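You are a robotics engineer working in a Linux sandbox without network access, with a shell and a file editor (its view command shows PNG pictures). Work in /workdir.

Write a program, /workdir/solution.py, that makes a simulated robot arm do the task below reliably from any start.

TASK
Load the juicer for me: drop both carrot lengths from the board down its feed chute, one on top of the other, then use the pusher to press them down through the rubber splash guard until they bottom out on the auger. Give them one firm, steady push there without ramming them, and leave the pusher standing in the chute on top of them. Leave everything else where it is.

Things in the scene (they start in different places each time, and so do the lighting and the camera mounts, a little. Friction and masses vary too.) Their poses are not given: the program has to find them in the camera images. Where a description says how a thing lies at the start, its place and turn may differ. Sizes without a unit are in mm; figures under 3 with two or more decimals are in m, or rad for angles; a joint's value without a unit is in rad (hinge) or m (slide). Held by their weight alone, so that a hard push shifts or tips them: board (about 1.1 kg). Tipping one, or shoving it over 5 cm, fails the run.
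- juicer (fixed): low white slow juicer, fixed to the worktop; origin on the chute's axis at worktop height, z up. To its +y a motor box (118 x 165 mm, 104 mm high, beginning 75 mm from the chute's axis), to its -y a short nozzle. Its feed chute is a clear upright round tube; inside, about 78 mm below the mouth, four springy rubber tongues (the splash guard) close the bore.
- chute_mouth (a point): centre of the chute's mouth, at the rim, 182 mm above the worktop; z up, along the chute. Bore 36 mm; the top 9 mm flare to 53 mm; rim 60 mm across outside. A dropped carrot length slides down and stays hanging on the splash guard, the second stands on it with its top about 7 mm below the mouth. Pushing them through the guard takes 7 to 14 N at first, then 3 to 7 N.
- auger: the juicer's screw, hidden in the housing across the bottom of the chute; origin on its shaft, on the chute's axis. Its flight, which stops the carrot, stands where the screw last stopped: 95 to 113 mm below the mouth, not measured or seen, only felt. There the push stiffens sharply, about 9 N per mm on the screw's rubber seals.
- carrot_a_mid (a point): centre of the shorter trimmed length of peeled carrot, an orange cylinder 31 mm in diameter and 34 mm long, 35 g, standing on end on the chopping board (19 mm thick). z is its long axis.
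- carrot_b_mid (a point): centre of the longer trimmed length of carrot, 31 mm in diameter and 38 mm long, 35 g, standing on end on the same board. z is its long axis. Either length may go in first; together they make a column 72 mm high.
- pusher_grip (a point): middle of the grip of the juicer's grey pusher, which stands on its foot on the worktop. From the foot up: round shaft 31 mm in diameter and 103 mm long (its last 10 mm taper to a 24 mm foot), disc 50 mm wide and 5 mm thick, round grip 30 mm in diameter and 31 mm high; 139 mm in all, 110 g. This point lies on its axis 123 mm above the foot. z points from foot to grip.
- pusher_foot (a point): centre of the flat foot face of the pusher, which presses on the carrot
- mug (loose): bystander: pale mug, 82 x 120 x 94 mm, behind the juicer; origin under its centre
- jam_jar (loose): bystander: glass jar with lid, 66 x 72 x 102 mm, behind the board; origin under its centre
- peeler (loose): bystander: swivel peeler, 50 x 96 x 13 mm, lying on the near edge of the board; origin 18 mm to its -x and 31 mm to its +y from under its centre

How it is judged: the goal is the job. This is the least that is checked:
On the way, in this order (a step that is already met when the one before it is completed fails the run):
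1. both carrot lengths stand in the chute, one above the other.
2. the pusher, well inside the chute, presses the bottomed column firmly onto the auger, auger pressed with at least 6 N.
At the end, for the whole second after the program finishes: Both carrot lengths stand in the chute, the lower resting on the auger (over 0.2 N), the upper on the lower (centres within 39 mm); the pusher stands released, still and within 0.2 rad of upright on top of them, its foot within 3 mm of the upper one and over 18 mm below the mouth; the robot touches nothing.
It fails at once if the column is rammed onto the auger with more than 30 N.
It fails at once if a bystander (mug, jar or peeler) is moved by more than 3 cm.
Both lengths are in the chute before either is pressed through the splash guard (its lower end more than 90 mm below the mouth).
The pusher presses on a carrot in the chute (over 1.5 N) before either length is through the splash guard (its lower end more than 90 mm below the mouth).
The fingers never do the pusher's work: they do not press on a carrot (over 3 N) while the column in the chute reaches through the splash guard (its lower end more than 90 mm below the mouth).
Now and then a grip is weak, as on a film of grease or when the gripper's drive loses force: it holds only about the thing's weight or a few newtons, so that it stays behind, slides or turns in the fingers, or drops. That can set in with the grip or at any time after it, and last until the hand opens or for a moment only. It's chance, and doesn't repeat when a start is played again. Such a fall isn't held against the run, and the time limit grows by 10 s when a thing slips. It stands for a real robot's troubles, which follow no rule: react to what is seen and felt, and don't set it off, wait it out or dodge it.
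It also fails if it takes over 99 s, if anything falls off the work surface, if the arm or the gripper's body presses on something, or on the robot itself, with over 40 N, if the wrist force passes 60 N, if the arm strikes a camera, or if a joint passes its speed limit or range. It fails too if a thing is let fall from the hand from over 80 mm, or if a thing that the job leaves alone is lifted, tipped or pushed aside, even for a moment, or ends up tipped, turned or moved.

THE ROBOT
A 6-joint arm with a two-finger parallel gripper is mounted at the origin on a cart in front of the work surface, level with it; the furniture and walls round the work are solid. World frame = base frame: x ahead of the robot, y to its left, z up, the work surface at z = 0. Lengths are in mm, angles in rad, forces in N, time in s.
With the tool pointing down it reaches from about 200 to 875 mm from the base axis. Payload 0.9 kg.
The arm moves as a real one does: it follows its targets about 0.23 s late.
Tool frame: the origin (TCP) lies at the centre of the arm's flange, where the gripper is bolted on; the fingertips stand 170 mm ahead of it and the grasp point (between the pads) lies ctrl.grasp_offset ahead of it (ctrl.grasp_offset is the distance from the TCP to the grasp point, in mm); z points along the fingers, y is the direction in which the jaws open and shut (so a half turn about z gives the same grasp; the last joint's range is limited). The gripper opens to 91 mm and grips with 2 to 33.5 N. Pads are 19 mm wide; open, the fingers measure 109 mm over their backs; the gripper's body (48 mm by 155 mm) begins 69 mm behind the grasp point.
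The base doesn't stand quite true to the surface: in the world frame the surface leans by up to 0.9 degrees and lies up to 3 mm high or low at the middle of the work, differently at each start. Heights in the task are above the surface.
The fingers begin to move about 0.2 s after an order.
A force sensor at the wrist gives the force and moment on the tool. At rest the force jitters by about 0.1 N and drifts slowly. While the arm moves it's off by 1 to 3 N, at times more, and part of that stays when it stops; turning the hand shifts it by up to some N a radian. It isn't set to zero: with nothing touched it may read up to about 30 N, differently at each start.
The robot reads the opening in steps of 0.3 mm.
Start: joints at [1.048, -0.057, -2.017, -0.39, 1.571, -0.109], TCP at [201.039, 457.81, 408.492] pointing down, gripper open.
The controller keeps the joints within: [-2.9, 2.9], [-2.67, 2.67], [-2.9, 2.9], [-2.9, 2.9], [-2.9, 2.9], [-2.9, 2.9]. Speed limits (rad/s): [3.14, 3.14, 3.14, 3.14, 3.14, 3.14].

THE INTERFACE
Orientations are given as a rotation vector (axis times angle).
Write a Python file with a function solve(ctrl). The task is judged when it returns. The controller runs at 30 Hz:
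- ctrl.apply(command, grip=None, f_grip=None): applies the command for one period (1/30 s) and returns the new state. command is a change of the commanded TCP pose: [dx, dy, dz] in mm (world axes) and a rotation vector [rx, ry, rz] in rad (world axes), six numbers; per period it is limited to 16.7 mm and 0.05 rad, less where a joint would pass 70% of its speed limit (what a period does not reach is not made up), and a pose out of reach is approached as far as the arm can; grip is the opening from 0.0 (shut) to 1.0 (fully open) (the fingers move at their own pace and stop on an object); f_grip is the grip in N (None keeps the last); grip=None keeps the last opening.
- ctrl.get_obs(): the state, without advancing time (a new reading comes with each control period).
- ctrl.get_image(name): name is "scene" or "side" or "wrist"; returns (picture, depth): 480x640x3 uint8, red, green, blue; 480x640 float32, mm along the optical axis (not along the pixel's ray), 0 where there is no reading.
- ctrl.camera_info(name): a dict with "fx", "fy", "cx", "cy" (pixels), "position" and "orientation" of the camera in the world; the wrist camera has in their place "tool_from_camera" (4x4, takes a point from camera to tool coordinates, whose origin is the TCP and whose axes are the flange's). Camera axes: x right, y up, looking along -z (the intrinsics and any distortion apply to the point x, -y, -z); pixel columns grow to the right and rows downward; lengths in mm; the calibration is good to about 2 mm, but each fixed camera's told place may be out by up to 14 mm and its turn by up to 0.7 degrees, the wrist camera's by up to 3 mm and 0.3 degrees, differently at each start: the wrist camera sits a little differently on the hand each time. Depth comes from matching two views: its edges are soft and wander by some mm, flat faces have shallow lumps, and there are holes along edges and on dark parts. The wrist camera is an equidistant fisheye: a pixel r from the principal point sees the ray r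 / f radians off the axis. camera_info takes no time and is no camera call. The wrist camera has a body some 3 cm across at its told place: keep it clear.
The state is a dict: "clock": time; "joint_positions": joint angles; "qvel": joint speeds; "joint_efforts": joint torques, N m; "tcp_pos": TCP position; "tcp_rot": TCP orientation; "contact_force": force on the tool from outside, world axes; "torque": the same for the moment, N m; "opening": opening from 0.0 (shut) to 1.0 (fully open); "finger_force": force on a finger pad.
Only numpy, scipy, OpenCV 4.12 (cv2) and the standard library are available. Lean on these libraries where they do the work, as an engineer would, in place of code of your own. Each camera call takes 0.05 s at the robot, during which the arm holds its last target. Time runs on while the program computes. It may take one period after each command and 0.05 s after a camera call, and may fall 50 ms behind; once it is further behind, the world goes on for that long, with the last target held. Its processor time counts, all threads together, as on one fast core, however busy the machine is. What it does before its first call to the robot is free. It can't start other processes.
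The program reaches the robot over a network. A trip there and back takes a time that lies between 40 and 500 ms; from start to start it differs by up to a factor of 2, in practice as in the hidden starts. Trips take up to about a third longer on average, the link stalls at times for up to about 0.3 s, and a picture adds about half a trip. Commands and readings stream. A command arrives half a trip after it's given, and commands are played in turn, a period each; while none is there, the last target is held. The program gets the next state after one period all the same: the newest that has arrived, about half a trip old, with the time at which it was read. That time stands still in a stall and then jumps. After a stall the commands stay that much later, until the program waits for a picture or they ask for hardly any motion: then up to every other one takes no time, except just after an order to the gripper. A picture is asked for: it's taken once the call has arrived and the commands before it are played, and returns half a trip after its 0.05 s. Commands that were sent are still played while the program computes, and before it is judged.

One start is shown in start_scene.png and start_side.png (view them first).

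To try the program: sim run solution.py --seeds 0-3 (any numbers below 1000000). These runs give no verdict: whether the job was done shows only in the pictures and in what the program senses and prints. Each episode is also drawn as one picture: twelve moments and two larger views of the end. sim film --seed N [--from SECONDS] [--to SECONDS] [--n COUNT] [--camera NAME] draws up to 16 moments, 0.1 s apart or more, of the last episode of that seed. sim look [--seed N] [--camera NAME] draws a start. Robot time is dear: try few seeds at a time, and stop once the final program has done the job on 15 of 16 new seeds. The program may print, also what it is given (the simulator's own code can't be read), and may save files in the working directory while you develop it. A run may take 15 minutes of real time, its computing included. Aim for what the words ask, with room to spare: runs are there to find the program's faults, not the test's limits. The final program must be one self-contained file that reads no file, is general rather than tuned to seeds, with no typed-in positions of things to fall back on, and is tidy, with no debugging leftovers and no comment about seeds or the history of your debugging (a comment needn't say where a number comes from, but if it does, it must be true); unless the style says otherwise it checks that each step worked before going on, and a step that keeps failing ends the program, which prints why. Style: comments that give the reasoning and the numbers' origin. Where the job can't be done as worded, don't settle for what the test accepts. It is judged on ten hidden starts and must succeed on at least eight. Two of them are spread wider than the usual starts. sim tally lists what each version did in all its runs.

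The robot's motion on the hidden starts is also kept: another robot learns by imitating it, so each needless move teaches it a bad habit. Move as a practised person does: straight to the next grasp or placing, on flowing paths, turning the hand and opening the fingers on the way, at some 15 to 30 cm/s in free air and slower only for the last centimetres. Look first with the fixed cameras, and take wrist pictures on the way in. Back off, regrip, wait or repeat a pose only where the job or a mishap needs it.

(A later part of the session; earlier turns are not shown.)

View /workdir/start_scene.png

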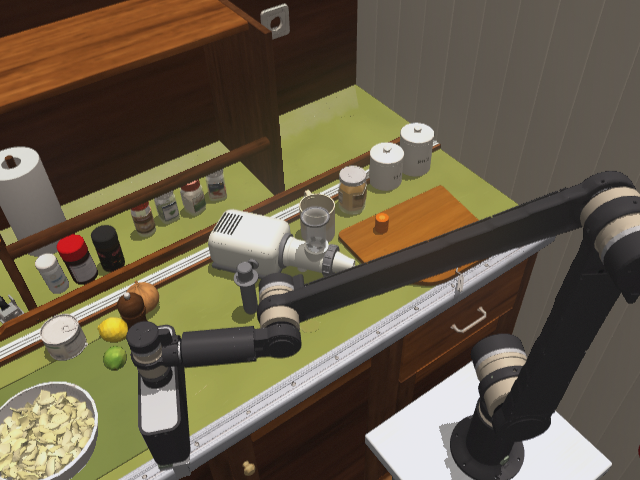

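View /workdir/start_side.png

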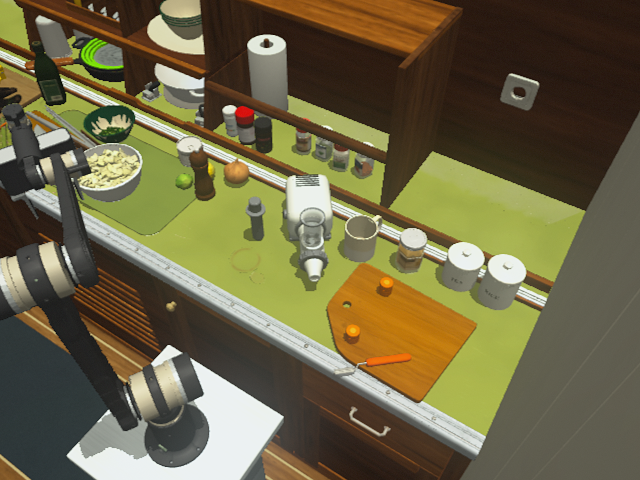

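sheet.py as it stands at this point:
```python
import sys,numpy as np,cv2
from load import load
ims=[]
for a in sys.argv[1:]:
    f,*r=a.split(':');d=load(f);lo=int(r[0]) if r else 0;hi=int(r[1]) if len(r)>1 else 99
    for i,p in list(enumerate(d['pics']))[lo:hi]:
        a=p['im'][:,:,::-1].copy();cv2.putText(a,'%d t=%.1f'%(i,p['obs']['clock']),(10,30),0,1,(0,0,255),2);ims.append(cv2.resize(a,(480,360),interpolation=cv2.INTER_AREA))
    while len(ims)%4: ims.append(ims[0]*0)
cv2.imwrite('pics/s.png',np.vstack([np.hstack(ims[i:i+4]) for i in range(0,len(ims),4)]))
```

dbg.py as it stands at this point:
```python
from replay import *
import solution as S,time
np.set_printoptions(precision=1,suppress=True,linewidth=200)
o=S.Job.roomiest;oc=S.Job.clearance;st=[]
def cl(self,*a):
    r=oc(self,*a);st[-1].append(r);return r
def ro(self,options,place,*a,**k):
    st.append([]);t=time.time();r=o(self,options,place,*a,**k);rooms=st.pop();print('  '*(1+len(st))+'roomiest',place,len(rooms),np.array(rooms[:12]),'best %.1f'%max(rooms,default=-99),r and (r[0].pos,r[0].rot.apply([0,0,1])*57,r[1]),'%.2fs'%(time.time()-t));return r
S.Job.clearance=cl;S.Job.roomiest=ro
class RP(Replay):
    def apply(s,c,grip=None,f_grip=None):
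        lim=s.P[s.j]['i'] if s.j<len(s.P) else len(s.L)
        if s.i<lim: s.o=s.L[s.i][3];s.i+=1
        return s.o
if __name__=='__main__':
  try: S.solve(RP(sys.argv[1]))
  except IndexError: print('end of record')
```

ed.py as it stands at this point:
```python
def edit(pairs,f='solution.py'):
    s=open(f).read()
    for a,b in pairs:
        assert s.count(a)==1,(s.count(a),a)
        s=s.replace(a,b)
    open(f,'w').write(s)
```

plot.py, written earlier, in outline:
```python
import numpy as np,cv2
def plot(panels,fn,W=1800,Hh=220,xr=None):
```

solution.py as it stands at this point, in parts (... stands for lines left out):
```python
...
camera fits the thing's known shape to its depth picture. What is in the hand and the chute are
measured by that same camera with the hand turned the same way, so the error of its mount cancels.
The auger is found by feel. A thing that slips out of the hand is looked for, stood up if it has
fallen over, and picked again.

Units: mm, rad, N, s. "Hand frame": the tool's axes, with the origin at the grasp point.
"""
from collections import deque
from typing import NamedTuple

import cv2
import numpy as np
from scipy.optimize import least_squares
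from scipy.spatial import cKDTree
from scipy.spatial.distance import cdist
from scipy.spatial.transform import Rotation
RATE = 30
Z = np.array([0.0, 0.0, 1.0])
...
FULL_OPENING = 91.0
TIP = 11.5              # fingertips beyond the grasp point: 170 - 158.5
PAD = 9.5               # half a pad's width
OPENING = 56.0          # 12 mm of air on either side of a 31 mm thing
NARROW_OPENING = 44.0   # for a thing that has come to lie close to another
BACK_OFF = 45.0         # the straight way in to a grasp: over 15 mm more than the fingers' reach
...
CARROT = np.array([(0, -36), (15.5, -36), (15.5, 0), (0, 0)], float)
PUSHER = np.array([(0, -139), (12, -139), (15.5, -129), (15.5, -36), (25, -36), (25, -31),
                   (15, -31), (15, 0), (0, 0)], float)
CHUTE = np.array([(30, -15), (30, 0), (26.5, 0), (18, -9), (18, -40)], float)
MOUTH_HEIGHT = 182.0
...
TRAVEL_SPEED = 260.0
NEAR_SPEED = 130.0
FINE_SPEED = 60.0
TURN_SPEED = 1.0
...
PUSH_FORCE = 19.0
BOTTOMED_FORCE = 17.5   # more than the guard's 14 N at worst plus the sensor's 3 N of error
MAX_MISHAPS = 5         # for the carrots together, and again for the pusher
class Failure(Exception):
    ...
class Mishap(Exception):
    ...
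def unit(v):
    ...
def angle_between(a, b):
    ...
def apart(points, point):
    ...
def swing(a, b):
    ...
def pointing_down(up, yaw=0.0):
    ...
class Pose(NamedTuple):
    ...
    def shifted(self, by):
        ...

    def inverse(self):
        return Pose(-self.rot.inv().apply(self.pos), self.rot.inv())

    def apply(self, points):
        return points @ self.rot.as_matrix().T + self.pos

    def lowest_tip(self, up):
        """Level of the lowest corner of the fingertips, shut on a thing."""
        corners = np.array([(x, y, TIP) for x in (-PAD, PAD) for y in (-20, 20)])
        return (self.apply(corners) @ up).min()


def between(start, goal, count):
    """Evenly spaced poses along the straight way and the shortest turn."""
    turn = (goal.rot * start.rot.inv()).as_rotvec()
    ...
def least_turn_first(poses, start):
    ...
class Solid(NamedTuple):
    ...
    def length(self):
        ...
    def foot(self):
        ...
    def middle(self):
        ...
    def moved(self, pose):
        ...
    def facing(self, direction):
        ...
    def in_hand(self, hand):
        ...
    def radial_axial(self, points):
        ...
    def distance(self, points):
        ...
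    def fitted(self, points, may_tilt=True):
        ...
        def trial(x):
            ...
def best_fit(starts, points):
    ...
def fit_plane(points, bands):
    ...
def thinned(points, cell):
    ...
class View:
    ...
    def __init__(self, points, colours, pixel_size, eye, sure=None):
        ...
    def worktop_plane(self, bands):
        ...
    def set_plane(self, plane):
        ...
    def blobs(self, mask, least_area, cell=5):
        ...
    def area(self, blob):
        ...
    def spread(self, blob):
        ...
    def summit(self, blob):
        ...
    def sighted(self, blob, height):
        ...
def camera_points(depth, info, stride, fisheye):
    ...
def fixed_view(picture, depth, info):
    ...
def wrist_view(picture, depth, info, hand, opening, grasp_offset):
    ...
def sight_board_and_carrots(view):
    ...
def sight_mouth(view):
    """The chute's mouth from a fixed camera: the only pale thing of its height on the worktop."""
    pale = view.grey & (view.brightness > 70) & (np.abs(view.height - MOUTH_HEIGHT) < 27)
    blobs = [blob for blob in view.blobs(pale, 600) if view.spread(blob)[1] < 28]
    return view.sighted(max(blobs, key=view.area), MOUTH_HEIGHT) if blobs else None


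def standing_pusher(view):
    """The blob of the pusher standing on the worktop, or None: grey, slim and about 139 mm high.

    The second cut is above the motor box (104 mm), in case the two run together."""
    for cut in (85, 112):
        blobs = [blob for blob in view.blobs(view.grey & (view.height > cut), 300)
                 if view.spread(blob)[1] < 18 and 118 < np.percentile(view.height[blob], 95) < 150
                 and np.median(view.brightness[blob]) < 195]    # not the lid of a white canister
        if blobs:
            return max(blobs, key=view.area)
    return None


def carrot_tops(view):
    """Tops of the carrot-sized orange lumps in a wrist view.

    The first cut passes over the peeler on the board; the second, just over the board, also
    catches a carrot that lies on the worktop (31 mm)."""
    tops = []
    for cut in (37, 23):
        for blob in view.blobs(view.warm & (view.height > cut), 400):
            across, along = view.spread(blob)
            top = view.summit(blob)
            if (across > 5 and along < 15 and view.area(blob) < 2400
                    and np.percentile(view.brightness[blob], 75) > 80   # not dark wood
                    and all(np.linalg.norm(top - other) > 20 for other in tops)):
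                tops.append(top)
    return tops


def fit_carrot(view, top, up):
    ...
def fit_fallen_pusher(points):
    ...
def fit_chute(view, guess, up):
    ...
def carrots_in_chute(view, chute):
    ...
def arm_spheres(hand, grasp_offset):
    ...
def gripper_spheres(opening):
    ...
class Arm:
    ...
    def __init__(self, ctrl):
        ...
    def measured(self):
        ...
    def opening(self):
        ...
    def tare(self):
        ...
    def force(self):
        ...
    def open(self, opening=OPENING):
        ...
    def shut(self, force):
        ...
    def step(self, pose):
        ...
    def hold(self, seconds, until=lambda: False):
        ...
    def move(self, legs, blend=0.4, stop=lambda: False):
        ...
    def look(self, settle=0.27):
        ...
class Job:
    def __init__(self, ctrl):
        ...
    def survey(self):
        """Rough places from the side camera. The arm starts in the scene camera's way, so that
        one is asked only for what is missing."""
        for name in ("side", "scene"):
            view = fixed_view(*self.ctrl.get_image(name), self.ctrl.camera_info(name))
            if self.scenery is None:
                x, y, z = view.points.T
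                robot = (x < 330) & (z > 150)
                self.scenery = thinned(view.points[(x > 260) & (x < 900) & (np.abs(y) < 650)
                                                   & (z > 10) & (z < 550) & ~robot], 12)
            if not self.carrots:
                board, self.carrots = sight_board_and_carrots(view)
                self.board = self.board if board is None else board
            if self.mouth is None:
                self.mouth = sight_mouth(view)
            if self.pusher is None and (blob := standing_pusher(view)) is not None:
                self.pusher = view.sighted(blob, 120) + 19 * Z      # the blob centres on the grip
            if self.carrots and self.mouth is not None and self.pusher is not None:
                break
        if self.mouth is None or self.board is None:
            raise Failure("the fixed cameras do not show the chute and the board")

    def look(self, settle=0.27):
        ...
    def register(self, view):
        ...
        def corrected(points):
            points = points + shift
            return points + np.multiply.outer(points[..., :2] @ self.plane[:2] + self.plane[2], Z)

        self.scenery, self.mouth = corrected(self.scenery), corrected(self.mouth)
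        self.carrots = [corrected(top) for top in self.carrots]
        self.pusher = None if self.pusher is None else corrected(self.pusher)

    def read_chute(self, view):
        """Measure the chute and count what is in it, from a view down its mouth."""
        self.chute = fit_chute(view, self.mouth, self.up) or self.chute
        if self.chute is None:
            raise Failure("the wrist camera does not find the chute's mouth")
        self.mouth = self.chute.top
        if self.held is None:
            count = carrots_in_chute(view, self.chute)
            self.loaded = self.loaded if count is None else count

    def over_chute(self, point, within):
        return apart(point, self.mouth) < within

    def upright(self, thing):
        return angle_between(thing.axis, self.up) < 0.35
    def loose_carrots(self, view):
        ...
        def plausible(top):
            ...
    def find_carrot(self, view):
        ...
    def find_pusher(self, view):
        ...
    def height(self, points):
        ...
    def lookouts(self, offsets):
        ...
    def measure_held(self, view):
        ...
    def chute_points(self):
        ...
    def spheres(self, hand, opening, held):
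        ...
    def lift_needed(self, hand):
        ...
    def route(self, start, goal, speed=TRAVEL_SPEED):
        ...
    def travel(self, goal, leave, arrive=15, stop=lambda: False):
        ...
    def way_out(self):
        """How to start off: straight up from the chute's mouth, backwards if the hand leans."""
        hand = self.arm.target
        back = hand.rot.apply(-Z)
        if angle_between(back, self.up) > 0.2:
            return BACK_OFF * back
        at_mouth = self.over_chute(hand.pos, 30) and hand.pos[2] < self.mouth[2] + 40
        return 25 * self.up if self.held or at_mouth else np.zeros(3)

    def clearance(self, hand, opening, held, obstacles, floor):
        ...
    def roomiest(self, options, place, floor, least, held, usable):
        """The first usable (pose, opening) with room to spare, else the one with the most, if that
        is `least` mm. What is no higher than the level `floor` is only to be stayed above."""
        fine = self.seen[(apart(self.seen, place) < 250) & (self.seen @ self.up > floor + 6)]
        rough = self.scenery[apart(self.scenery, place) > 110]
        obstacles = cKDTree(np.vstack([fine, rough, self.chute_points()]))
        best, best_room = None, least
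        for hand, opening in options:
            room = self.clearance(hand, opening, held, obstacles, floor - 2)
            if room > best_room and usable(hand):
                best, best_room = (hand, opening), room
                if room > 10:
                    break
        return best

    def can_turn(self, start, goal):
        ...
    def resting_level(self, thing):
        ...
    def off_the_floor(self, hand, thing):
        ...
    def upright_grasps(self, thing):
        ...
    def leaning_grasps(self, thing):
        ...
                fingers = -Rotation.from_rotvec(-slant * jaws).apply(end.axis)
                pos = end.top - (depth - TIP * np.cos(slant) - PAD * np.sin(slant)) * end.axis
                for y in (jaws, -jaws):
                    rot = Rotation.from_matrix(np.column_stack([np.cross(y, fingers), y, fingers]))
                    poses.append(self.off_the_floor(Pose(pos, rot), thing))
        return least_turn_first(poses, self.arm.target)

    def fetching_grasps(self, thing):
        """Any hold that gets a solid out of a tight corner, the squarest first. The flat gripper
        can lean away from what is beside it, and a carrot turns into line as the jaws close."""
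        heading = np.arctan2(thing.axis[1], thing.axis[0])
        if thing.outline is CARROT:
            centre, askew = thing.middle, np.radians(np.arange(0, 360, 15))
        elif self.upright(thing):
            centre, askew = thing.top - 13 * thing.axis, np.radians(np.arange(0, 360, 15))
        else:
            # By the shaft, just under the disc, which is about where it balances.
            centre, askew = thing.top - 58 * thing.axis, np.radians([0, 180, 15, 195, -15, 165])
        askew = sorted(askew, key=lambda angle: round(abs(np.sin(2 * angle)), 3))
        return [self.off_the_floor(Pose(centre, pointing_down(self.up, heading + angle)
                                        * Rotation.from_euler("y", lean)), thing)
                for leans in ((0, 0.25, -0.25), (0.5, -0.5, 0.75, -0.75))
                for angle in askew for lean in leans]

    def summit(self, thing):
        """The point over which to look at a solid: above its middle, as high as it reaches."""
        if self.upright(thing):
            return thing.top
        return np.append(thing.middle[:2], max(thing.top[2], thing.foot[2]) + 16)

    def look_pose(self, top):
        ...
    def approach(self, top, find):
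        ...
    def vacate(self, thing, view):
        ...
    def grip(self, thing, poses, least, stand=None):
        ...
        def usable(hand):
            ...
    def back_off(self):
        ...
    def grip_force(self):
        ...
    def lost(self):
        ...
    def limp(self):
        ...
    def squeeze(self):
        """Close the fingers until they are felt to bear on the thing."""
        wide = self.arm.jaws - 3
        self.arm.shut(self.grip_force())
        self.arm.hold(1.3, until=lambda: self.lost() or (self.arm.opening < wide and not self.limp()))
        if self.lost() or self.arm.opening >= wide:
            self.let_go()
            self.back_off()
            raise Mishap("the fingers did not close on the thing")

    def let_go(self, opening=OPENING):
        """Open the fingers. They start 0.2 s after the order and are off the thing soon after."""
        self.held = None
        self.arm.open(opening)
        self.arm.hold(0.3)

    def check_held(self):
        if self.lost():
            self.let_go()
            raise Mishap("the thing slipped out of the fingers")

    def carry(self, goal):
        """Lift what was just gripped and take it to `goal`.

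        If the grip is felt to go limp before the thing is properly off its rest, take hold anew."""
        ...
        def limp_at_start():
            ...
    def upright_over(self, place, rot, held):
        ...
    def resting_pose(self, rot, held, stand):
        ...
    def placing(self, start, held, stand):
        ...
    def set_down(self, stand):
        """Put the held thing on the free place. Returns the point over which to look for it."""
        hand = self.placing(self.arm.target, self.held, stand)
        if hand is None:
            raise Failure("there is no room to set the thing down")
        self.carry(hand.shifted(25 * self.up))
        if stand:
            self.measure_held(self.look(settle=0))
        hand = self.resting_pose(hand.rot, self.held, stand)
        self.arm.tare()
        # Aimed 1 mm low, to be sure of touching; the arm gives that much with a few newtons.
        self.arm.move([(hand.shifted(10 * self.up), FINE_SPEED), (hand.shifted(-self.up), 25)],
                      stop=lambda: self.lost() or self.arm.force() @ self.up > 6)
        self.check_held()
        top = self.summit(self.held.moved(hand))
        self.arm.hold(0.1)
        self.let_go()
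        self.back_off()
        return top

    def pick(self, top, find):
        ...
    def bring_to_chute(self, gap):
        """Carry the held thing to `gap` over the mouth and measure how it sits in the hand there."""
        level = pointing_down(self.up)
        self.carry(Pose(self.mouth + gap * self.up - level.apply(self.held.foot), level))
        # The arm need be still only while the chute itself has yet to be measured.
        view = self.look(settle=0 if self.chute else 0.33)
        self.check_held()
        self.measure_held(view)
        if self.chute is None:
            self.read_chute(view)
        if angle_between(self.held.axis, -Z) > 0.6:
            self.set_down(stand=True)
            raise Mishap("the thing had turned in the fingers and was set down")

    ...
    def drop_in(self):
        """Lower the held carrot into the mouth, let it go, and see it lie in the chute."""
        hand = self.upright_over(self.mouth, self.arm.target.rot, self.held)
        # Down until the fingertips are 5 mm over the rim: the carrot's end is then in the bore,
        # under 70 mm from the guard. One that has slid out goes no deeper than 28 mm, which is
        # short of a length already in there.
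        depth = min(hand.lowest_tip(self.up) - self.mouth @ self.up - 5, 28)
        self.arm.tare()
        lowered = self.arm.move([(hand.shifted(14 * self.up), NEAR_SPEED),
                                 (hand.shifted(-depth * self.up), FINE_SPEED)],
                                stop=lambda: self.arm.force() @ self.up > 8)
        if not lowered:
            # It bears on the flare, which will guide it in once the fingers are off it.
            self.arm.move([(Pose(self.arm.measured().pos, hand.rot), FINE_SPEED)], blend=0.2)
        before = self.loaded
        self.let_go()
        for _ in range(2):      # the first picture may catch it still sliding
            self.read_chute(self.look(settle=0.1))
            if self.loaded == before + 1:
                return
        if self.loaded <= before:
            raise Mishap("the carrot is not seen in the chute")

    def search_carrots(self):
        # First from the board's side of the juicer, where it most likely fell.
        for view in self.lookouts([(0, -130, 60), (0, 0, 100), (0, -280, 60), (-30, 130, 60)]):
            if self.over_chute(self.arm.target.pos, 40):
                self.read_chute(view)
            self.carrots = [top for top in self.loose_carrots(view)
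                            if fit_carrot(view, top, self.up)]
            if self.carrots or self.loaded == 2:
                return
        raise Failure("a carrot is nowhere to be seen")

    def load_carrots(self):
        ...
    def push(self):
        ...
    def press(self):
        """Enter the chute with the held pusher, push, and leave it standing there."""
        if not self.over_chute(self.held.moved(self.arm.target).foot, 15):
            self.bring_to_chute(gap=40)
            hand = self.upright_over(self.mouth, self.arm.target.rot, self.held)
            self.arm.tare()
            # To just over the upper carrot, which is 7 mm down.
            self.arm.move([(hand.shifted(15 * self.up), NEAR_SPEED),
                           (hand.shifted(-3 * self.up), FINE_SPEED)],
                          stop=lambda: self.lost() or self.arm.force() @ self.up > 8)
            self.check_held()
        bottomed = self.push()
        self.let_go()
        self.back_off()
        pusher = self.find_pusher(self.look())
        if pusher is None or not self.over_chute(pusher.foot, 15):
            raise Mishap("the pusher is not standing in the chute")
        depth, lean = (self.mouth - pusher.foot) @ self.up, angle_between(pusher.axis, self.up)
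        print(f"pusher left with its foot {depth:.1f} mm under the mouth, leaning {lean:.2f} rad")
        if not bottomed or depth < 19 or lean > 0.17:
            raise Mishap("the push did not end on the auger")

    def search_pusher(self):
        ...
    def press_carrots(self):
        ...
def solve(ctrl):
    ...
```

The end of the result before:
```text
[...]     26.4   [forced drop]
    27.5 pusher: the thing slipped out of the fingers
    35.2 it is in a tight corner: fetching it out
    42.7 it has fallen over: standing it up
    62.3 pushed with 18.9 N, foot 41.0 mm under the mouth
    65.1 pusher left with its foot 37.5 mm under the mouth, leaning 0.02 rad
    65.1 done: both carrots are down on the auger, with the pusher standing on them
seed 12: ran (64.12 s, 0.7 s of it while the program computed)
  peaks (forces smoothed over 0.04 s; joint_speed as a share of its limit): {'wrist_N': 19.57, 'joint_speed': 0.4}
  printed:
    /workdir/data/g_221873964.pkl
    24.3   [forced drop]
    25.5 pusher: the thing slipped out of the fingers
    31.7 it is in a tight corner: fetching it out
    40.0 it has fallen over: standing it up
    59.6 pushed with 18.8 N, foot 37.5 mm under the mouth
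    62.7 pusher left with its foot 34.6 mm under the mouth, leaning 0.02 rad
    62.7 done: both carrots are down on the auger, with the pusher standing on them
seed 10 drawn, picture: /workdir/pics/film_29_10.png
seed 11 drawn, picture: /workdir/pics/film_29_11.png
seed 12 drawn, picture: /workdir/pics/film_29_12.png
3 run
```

```bash
cd /workdir; python3 sheet.py data/g_221873875.pkl:8:12 data/g_221873958.pkl:8:16 data/g_221873964.pkl:8:16; for f in data/g_*; do python3 dbg.py $f | tail -n +4; done; python3 plot.py data/g_221873958.pkl 25 66
```

View /workdir/pics/s.png

View /workdir/pics/p.png

```text
pusher: the thing slipped out of the fingers
  roomiest [393.4   3.6  22. ] 12 [-inf -inf -inf -inf -inf -inf -inf -inf -inf -inf -inf -inf] best -inf None 0.01s
  roomiest [393.4   3.6  22. ] 84 [ -inf  -inf  -inf -16.6 -16.8 -14.  -14.5  -inf -15.  -14.5 -15.  -13.8] best -11.5 None 0.09s
stopped: there is no room for the hand where the thing is
pusher: the thing slipped out of the fingers
  roomiest [374.  140.7  16. ] 12 [-inf -inf -inf -inf -inf -inf -inf -inf -inf -inf -inf -inf] best -inf None 0.01s
    roomiest [463.7 303.5  -5.6] 1 [43.6] best 43.6 (array([458.4, 293.5,  20. ]), array([  0.2,  -0.4, -57. ]), 56.0) 0.01s
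  roomiest [374.  140.7  16. ] 4 [-inf -inf -3.2 24.6] best 24.6 (array([368.8, 130.5,  17.2]), array([  0.2,  -0.4, -57. ]), 56.0) 0.02s
it is in a tight corner: fetching it out
  roomiest [463.7 303.5  -5.6] 1 [43.6] best 43.6 (array([458.4, 293.5,  20. ]), array([  0.2,  -0.4, -57. ]), 56.0) 0.01s
    roomiest [463.7 303.5  -5.6] 2 [ 2.8 18.7] best 18.7 (array([463.2, 304.3, 124. ]), array([ -5.8, -43.8, -36. ]), 56.0) 0.01s
  roomiest [465.9 304.6  16.3] 1 [39.6] best 39.6 (array([439.4, 254.4,  22.2]), array([ 14.9,  27.7, -47.5]), 56.0) 0.02s
it has fallen over: standing it up
  roomiest [463.7 303.5  -5.6] 3 [  2.8 -14.2  18.7] best 18.7 (array([463.2, 304.3, 124. ]), array([ -5.8, -43.8, -36. ]), 56.0) 0.01s
  roomiest [460.5 305.1  63.9] 1 [inf] best inf (array([459.5, 306.1, 116.9]), array([  0.2,  -0.4, -57. ]), 56.0) 0.01s
pushed with 18.9 N, foot 41.0 mm under the mouth
pusher left with its foot 37.5 mm under the mouth, leaning 0.02 rad
done: both carrots are down on the auger, with the pusher standing on them
pusher: the thing slipped out of the fingers
  roomiest [400.7  76.7  23.3] 12 [-13.  -16.6 -14.6 -19.4  -inf  -inf -13.  -17.8 -15.9 -19.4  -inf  -inf] best -13.0 None 0.02s
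    roomiest [369.5 314.    1.3] 18 [ 7.6 -inf  1.9 -inf -3.  -inf -4.6 -inf -4.  -inf -3.5 -4.5] best 7.6 (array([370.2, 302.6,  27. ]), array([  1.6, -14.1, -55.2]), 56.0) 0.02s
  roomiest [400.7  76.7  23.3] 2 [-10.3  13.9] best 13.9 (array([401.6,  65.3,  24.5]), array([  1.6, -14.1, -55.2]), 56.0) 0.04s
it is in a tight corner: fetching it out
  roomiest [369.5 314.    1.3] 18 [ 7.6 -inf  1.9 -inf -3.  -inf -4.6 -inf -4.  -inf -3.5 -4.5] best 7.6 (array([370.2, 302.6,  27. ]), array([  1.6, -14.1, -55.2]), 56.0) 0.02s
    roomiest [369.5 314.    1.3] 5 [-inf -inf -inf -inf 18.9] best 18.9 (array([368.5, 314.1, 130.9]), array([ 31.2, -31.2, -36.1]), 56.0) 0.01s
  roomiest [369.  313.5  23.9] 1 [18.] best 18.0 (array([373.7, 256.9,  30.1]), array([ -2.2,  31.3, -47.6]), 56.0) 0.02s
it has fallen over: standing it up
  roomiest [369.5 314.    1.3] 4 [-inf -inf -inf 18.9] best 18.9 (array([368.5, 314.1, 130.9]), array([ 31.2, -31.2, -36.1]), 56.0) 0.01s
  roomiest [371.  312.5  69.2] 1 [inf] best inf (array([369.6, 313.1, 122.1]), array([  0.5,  -0.1, -57. ]), 56.0) 0.01s
pushed with 18.8 N, foot 37.5 mm under the mouth
pusher left with its foot 34.6 mm under the mouth, leaning 0.02 rad
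done: both carrots are down on the auger, with the pusher standing on them
```

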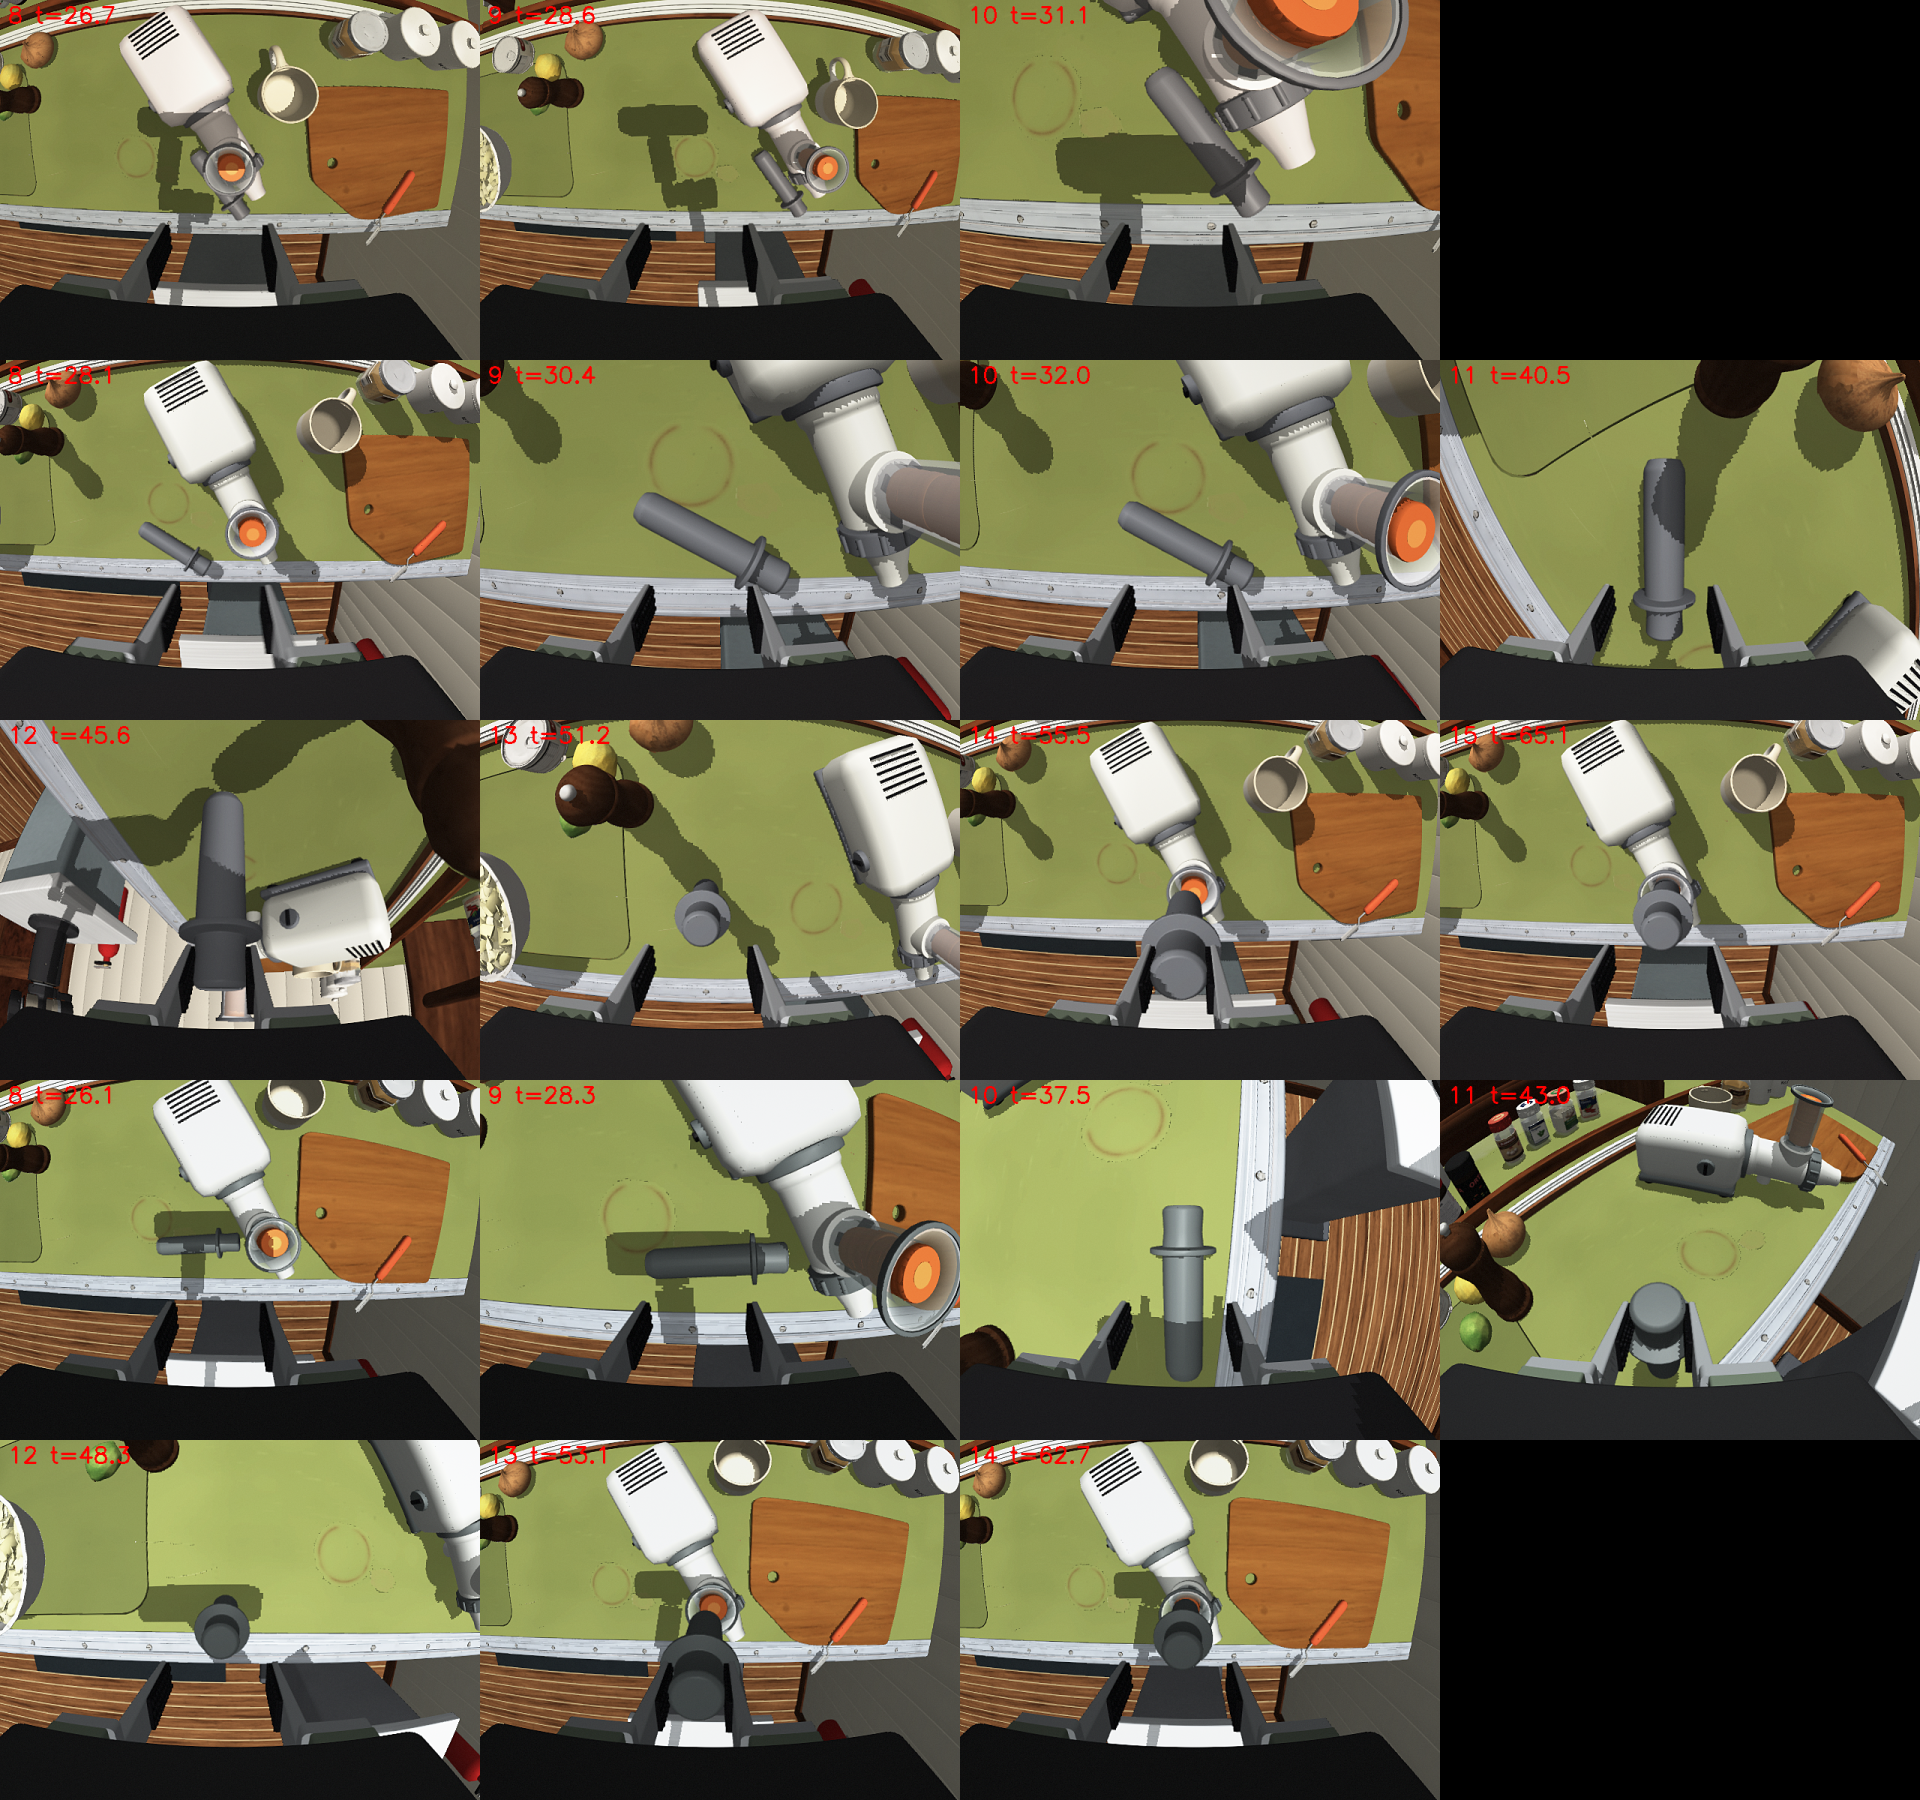

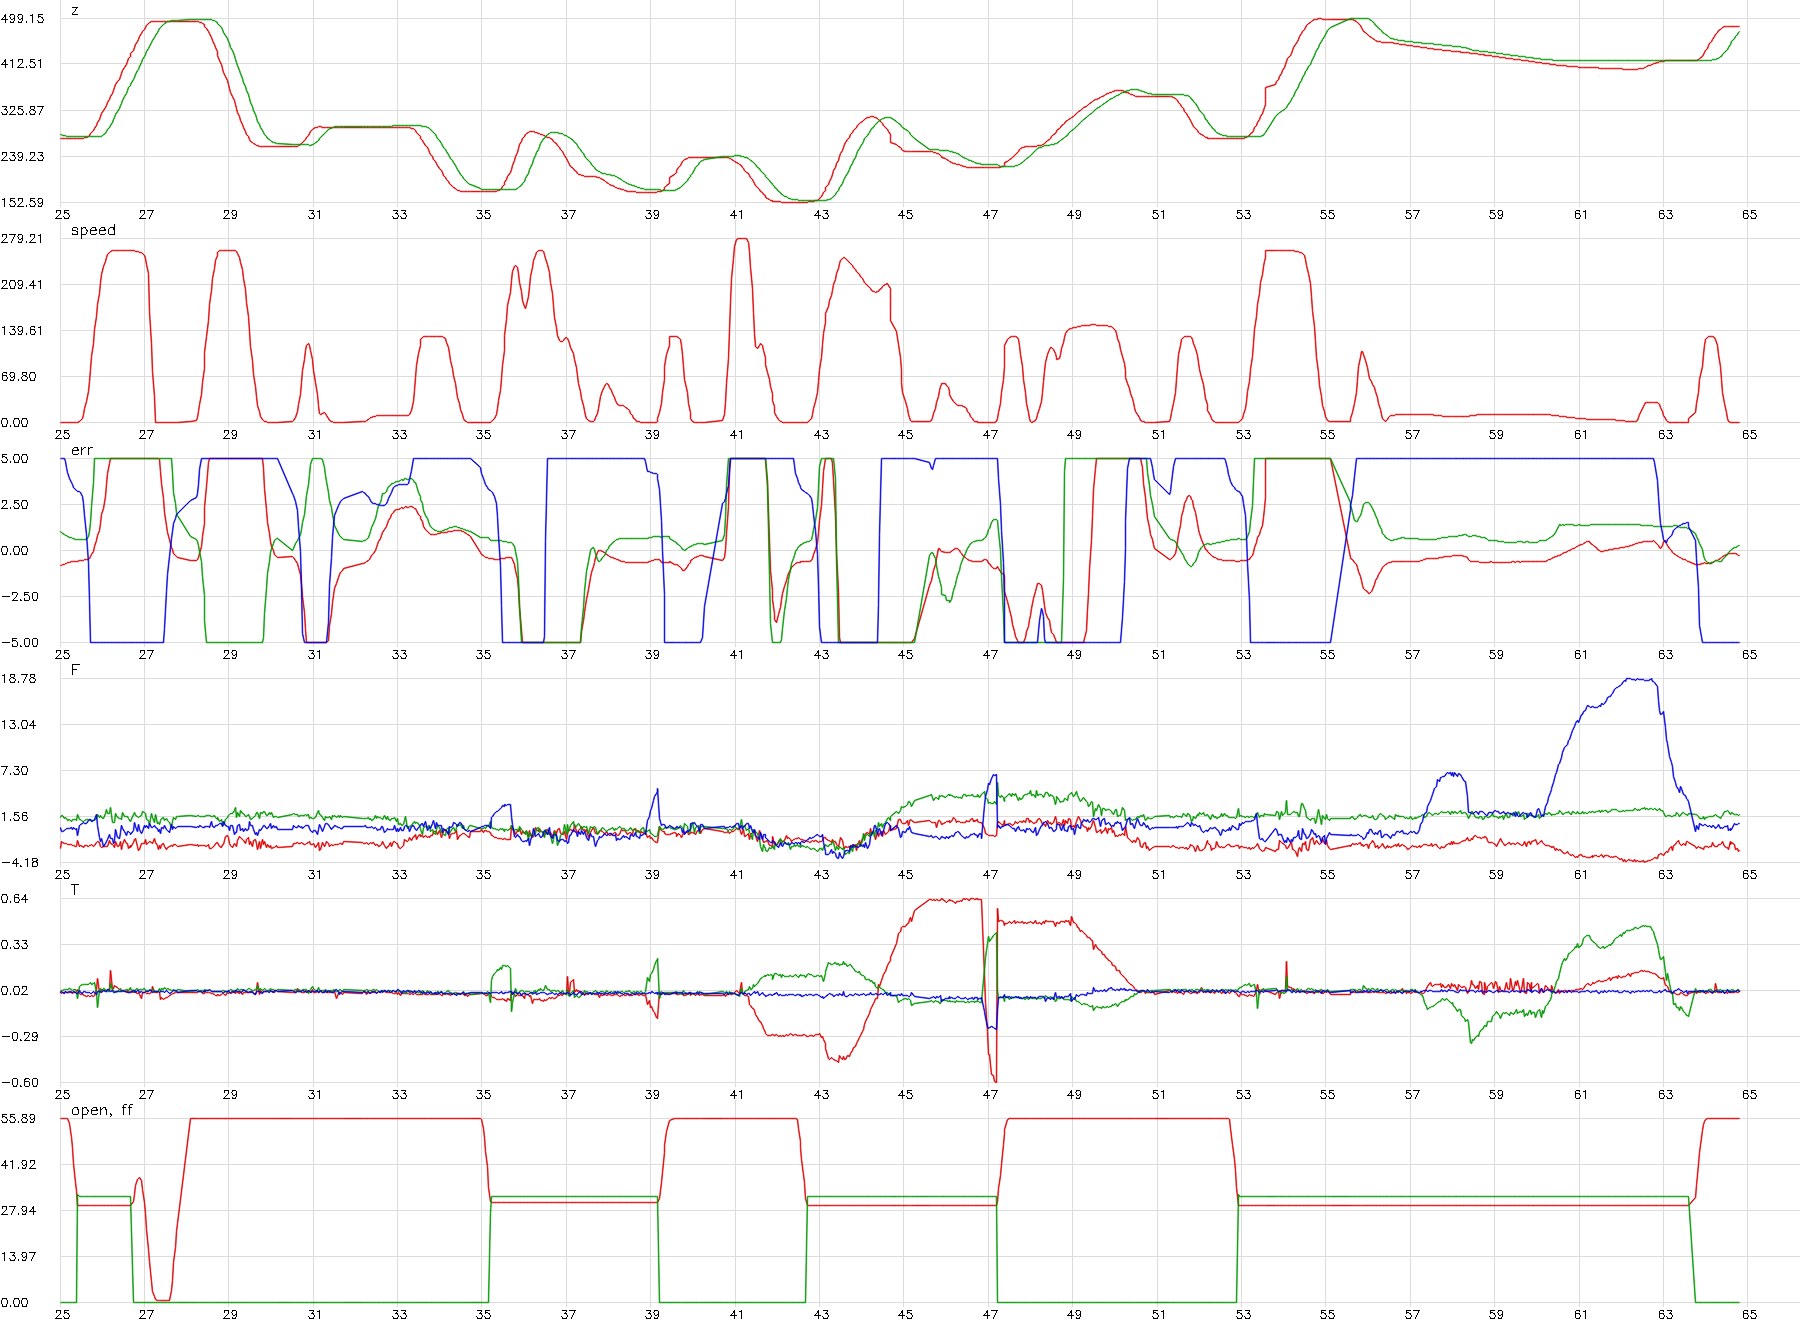

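```bash
cd /workdir; python3 - <<'E'
from ed import edit
s=open('solution.py').read()
a=s.index('    def fetching_grasps(self');b=s.index('    def summit(self, thing)')
s=s[:a]+'''    def fetching_grasps(self, thing):
        """Any hold that gets a solid out of a tight corner, the plainest first. The hand can lean
        away from what is beside it, and the solid turns into line as the jaws close."""
        heading = np.arctan2(thing.axis[1], thing.axis[0])
        depths, yaws = [18 if thing.outline is CARROT else 13], np.radians(np.arange(0, 360, 22.5))
        if thing.outline is PUSHER and not self.upright(thing):
            # By the shaft under the disc, where it balances, else by the grip or near the foot.
            depths, yaws = [58, 14, 112], np.radians([0, 180, 25, 205, -25, 155])
        holds = sorted(product(enumerate(depths), yaws, (0, 0.3, -0.3, 0.65, -0.65), (0, 0.4, -0.4)),
                       key=lambda h: 0.3 * h[0][0] + abs(np.sin(2 * h[1])) + abs(h[2]) + 2 * abs(h[3]))
        return [self.off_the_floor(Pose(thing.top - depth * thing.axis,
                                        pointing_down(self.up, heading + yaw)
                                        * Rotation.from_euler("yx", [lean, roll])), thing)
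                for (_, depth), yaw, lean, roll in holds]

'''+s[b:]
a=s.index('def standing_pusher(');b=s.index('def carrot_tops(')
s=s[:a]+'''def standing_pusher(view):
    """The blob of the pusher standing on the worktop, or None: grey, slim and about 139 mm high.

    The second cut is above the motor box (104 mm), in case the two run together; up there the
    knob of a white canister's lid would pass too, but for its brightness."""
    for cut, brightest in ((85, 256), (112, 200)):
        blobs = [blob for blob in view.blobs(view.grey & (view.height > cut), 300)
                 if view.spread(blob)[1] < 18 and 118 < np.percentile(view.height[blob], 95) < 150
                 and np.median(view.brightness[blob]) < brightest]
        if blobs:
            return min(blobs, key=lambda blob: np.median(view.brightness[blob]))
    return None


'''+s[b:]
open('solution.py','w').write(s)
edit([
('from collections import deque\n','from collections import deque\nfrom itertools import product\n'),
('''    def lowest_tip(self, up):
        """Level of the lowest corner of the fingertips, shut on a thing."""
        corners = np.array([(x, y, TIP) for x in (-PAD, PAD) for y in (-20, 20)])
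''','''    def lowest_tip(self, up):
        """Level of the lowest corner of the fingertips, when they are a little open."""
        corners = np.array([(x, y, TIP) for x in (-PAD, PAD) for y in (-30, 30)])
'''),
('if room > 10:','if room > least + 7:'),
('''        return 25 * self.up if self.held or at_mouth else np.zeros(3)''','''        # With a thing, far enough for the fingers to be off it should it stay behind.
        return self.up * (40 if self.held else 25 if at_mouth else 0)'''),
('''        self.arm.hold(1.3, until=lambda: self.lost() or (self.arm.opening < wide and not self.limp()))
''','''        self.arm.hold(1.5, until=lambda: self.lost() or (self.arm.opening < wide
                                                         and self.arm.state["finger_force"] > 0.3))
        if self.limp():     # the first reading may be of the force still building up
            self.arm.hold(0.15, until=lambda: not self.limp())
'''),
('''    def check_held(self):
        if self.lost():
            self.let_go()
''','''    def check_held(self, lowering=False):
        """If the thing is gone while it was being lowered, the fingers are right over it."""
        if self.lost():
            self.let_go()
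            if lowering:
                self.back_off()
'''),
('''self.arm.force() @ self.up > 6)
        self.check_held()''','''self.arm.force() @ self.up > 6)
        self.check_held(lowering=True)'''),
('''self.arm.force() @ self.up > 8)
            self.check_held()''','''self.arm.force() @ self.up > 8)
            self.check_held(lowering=True)'''),
('''        if self.chute is None:
            self.read_chute(view)
        if angle''','''        if self.chute is None:
            self.find_chute(view)
        if angle'''),
('''    def read_chute(self, view):
        """Measure the chute and count what is in it, from a view down its mouth."""
        self.chute = fit_chute(view, self.mouth, self.up) or self.chute
        if self.chute is None:
            raise Failure("the wrist camera does not find the chute's mouth")
        self.mouth = self.chute.top
        if self.held is None:
            count = carrots_in_chute(view, self.chute)
            self.loaded = self.loaded if count is None else count
''','''    def find_chute(self, view):
        """Measure the chute past the held carrot. Should that hide it, look from higher up."""
        self.chute = fit_chute(view, self.mouth, self.up)
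        if self.chute is None or apart(self.chute.top, self.mouth) > 18:
            self.arm.move([(self.arm.target.shifted([-30, 0, 40]), NEAR_SPEED)])
            self.chute = fit_chute(self.look(), self.mouth, self.up)
        if self.chute is None:
            raise Failure("the wrist camera does not find the chute's mouth")
        self.mouth = self.chute.top

    def count_loaded(self, view):
        """Count what is in the chute, from a view down its mouth with the hand empty."""
        self.chute = fit_chute(view, self.mouth, self.up) or self.chute
        if self.chute:
            self.mouth = self.chute.top
            count = carrots_in_chute(view, self.chute)
            self.loaded = self.loaded if count is None else count
'''),
('self.read_chute(self.look(settle=0.1))','self.count_loaded(self.look(settle=0.1))'),
('''                self.read_chute(view)
''','''                self.count_loaded(view)
'''),
('''            if self.pusher is None and (blob := standing_pusher(view)) is not None:
                self.pusher = view.sighted(blob, 120) + 19 * Z      # the blob centres on the grip
            if self.carrots and self.mouth is not None and self.pusher is not None:
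                break
''','''            if self.carrots and self.mouth is not None:
                break
'''),
('''                                                   & (z > 10) & (z < 550) & ~robot], 12)
''','''                                                   & (z > 10) & (z < 550) & ~robot], 12)
                if (blob := standing_pusher(view)) is not None:
                    self.pusher = view.sighted(blob, 120) + 19 * Z  # the blob centres on the grip
'''),
('one is asked only for what is missing."""','one is asked only if the chute or the carrots are missing."""'),
('''                                stop=lambda: self.arm.force() @ self.up > 8)
        if not lowered:
            # It bears on the flare, which will guide it in once the fingers are off it.
''','''                                stop=lambda: self.lost() or self.arm.force() @ self.up > 8)
        if not lowered:
            # Gone already, or it bears on the flare, which guides it in once the fingers are off.
'''),
])
E
python3 dbg.py data/g_221873875.pkl | tail -n 12
cat > settle.py <<'E'
from plot import *
import glob
from scipy.spatial.transform import Rotation as R
np.set_printoptions(precision=1,suppress=True,linewidth=220)
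for f in sorted(glob.glob('data/[c-z]_2*.pkl')):
    d,A=arrays(f);out=[]
    for p in d['pics'][1:]:
        i=p['i']
        if i>=len(A['cmd']):continue
        hold=0
        while np.abs(d['log'][i-1-hold][0]).max()<1e-9:hold+=1
        if hold>=7: out.append((np.linalg.norm(p['obs']['qvel'])*1000,p['obs']['clock']-p['before']['clock']))
    o=np.array(out);print(f,o[:,0],o[:,1].max().round(2),o[:,1].min().round(2))
E
python3 settle.py
```

```text
  roomiest [ 524.1 -208.1   29.6] 1 [27.8] best 27.8 (array([ 524.4, -208.3,   40.1]), array([ -0.6,   0.7, -57. ]), 56.0) 0.01s
  roomiest [ 542.3 -326.8   32.4] 1 [inf] best inf (array([ 542.3, -327. ,   42.9]), array([ -0.6,   0.7, -57. ]), 56.0) 0.01s
  roomiest [465.  163.4  70.9] 1 [inf] best inf (array([464.2, 163.2, 123.9]), array([ -0.6,   0.7, -57. ]), 56.0) 0.01s
pusher: the thing slipped out of the fingers
  roomiest [393.4   3.6  22. ] 12 [-inf -inf -inf -inf -inf -inf -inf -inf -inf -inf -inf -inf] best -inf None 0.01s
    roomiest [465.9 163.8   1.2] 1 [inf] best inf (array([457.2, 156.4,  30.5]), array([ 12.9, -16.9, -52.9]), 56.0) 0.01s
    roomiest [465.9 163.8   1.2] 10 [ -inf  -inf -12.4 -19.   -inf -11.7  -inf   4.   20.6  16.4] best 20.6 (array([507. , 125.9,  31.3]), array([-15.6, -15.7, -52.5]), 56.0) 0.03s
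    roomiest [465.9 163.8   1.2] 15 [ -inf  -inf -18.3 -19.6  -inf  -inf -15.3 -12.4  33.5  -0.1  30.5   5.7] best 40.9 (array([521.5, 160.7,  32.6]), array([-18.3, -19.8, -50.2]), 56.0) 0.04s
  roomiest [393.4   3.6  22. ] 78 [ -inf -16.6  -inf  -inf  -inf -16.5 -15.5  -3.   -inf  -inf  -inf  -inf] best 15.2 (array([349.6, -30. ,  29. ]), array([ -0.1,  27.7, -49.8]), 56.0) 0.18s
pusher: the fingers did not close on the thing
end of record
data/c_221003275.pkl [191.6   4.    4.5  90.6   2.3  15.7] 0.26 0.22
data/c_221005728.pkl [ 7.2  3.2  3.   6.8  5.8 10.8] 0.39 0.29
data/c_221006259.pkl [22.9  5.5  2.6 12.7  3.  16.9] 0.38 0.26
data/c_221022702.pkl [19.4  4.1  3.1 20.4  3.5  6.2] 0.39 0.28
data/d_221087061.pkl [59.8  1.5] 0.42 0.34
data/d_221095780.pkl [8.3 1.2] 0.37 0.34
data/d_221135408.pkl [25.5  2.6 12.3  1.2  0.9 14.1  0.9  3.8] 0.47 0.33
data/e_221388197.pkl [44.9  1.6 16.7 12.8] 0.43 0.32
data/e_221388622.pkl [22.7  3.   9.   1.5] 0.63 0.32
data/e_221388644.pkl [ 7.7  2.8 11.  16.3 15.9 19.4 11.6  7.8 16.5  6.2] 0.35 0.28
data/f_221663693.pkl [23.6 17.4  4.1 12.1  4.1 25.8 46.3 12.9  9.9 36.8  1.4  1.1  0.5] 0.47 0.33
data/f_221663801.pkl [22.7 12.8  2.7  6.9  3.5 25.7  5.2 27.8  8.4] 0.67 0.33
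data/f_221663937.pkl [ 9.2  3.9  4.1 18.5  2.9 18.1 14.7 65.9  1.9 18.9 37.1  2.3 15.9 16.5  2.1 14.8 16.4 91.   1.1 12.5] 0.46 0.22
data/g_221873875.pkl [22.8 13.7  4.3 12.8  2.9 28.9 55.   8.1] 0.52 0.29
data/g_221873958.pkl [ 10.8   4.4   3.3  19.8   2.7 146.    3.6  24.6   3.3  23.6  15.4] 0.29 0.22
data/g_221873964.pkl [20.9 10.1  2.3  5.7  2.1 26.1  4.8 21.5 40.  14.3] 0.43 0.33
```

```bash
cd /workdir; cat > settle.py <<'E'
from plot import *
import glob,sys
from scipy.spatial.transform import Rotation as R
np.set_printoptions(precision=1,suppress=True,linewidth=220)
for f in sorted(glob.glob(sys.argv[1])):
    d,A=arrays(f);off=np.array([201.039,457.81,408.492])-d['pics'][0]['obs']['tcp_pos']
    for n,p in enumerate(d['pics']):
        i=p['i']
        if i>=len(A['cmd']) or n==0:continue
        hold=0
        while np.abs(d['log'][i-1-hold][0]).max()<1e-9:hold+=1
        e=p['obs']['tcp_pos']-A['cmd'][i-1]-off
        if hold>=7 and (np.linalg.norm(e)>1.2 or np.linalg.norm(p['obs']['qvel'])>.04): print(f,n,hold,'res',e,'before',p['before']['tcp_pos']-A['cmd'][i-1]-off,'qvel',p['obs']['qvel']*1000,'dt %.2f'%(p['obs']['clock']-p['before']['clock']))
E
python3 settle.py 'data/[c-z]_2*.pkl'
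```

```text
data/c_221003275.pkl 1 8 res [0.5 1.5 0.2] before [-0.8  1.2  1.3] qvel [-18.3   6.7   0.1  -5.4 188.6 -26.8] dt 0.23
data/c_221003275.pkl 4 8 res [0.4 1.5 0.5] before [-0.7  0.7  2.1] qvel [  3.8   7.1  -1.1  -7.8  89.1 -11.6] dt 0.22
data/c_221022702.pkl 1 8 res [0.3 1.6 0.3] before [-2.   2.7  3.2] qvel [-11.5   9.9   3.   -7.9  -8.7  -0.1] dt 0.30
data/c_221022702.pkl 4 8 res [1.  1.6 0.3] before [-0.2  1.7  2.1] qvel [ -9.3   3.7   1.8  -3.6 -17.3  -0.5] dt 0.29
data/d_221087061.pkl 1 8 res [0.2 1.4 0.3] before [-3.1  3.4  4. ] qvel [ -5.1   9.1   5.8  -4.9 -58.3   1.5] dt 0.34
data/e_221388197.pkl 1 8 res [0.2 1.6 0.6] before [-3.6  3.5  6.1] qvel [ -9.9  13.4   5.   -8.6 -40.4   2.1] dt 0.33
data/e_221388197.pkl 3 8 res [0.2 1.  0.6] before [-0.1 -0.1  5.3] qvel [ -5.6   5.9  -2.9  -8.2 -11.7  -0.4] dt 0.32
data/e_221388644.pkl 6 8 res [-0.6 -1.1  0.1] before [-2.  -0.4  1.4] qvel [ 7.4  3.9  2.5  1.8 12.5  4. ] dt 0.32
data/f_221663693.pkl 7 8 res [ 0.4 -0.3  1.1] before [-0.1 -2.8  3.1] qvel [  3.4   3.9  -5.8  -4.2 -24.1   2.9] dt 0.33
data/f_221663693.pkl 8 17 res [ 0.1  1.2 -0. ] before [ 0.1  0.8 -0.3] qvel [-6.9 -0.   0.2 -0.1 45.8 -0.2] dt 0.38
data/f_221663801.pkl 7 8 res [ 1.  -1.2  0.3] before [ 0.2 -2.9  2.8] qvel [10.3  3.7 -0.6 -1.7 23.2  1.1] dt 0.36
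data/f_221663937.pkl 7 8 res [ 0.5 -1.1  0.3] before [-0.4 -1.5  1.4] qvel [-15.4   6.8   1.8  -5.7  -1.3   2.7] dt 0.22
data/f_221663937.pkl 9 8 res [ 0.5 -1.5  0.6] before [-1.6 -0.3  2.3] qvel [ 4.7  7.2  4.9 -2.  65.2 -0.4] dt 0.25
data/f_221663937.pkl 19 8 res [ 0.1 -1.1  0.1] before [ 0.  -1.3  1.1] qvel [ 8.6 -0.2 -1.   0.3 90.6 -0.2] dt 0.46
data/g_221873875.pkl 8 17 res [ 0.   0.8 -0. ] before [ 0.1  0.9 -0.4] qvel [ -7.5  -0.5  -0.2   0.3 -54.5   0.1] dt 0.52
data/g_221873958.pkl 7 8 res [ 0.8 -1.5  0.2] before [-0.3 -1.5  1.3] qvel [  14.5    3.2   -0.1   -2.  -145.2    3.3] dt 0.27
data/g_221873964.pkl 7 8 res [ 0.9 -1.2  0.3] before [ 0.2 -2.9  2.9] qvel [ 9.5  4.6 -0.  -3.1 23.7  0.9] dt 0.37
data/g_221873964.pkl 10 8 res [-0.  -0.3 -1.3] before [  0.9  -5.6 -22.5] qvel [  3.3 -18.2  10.8  33.4   1.3   4.6] dt 0.41
```

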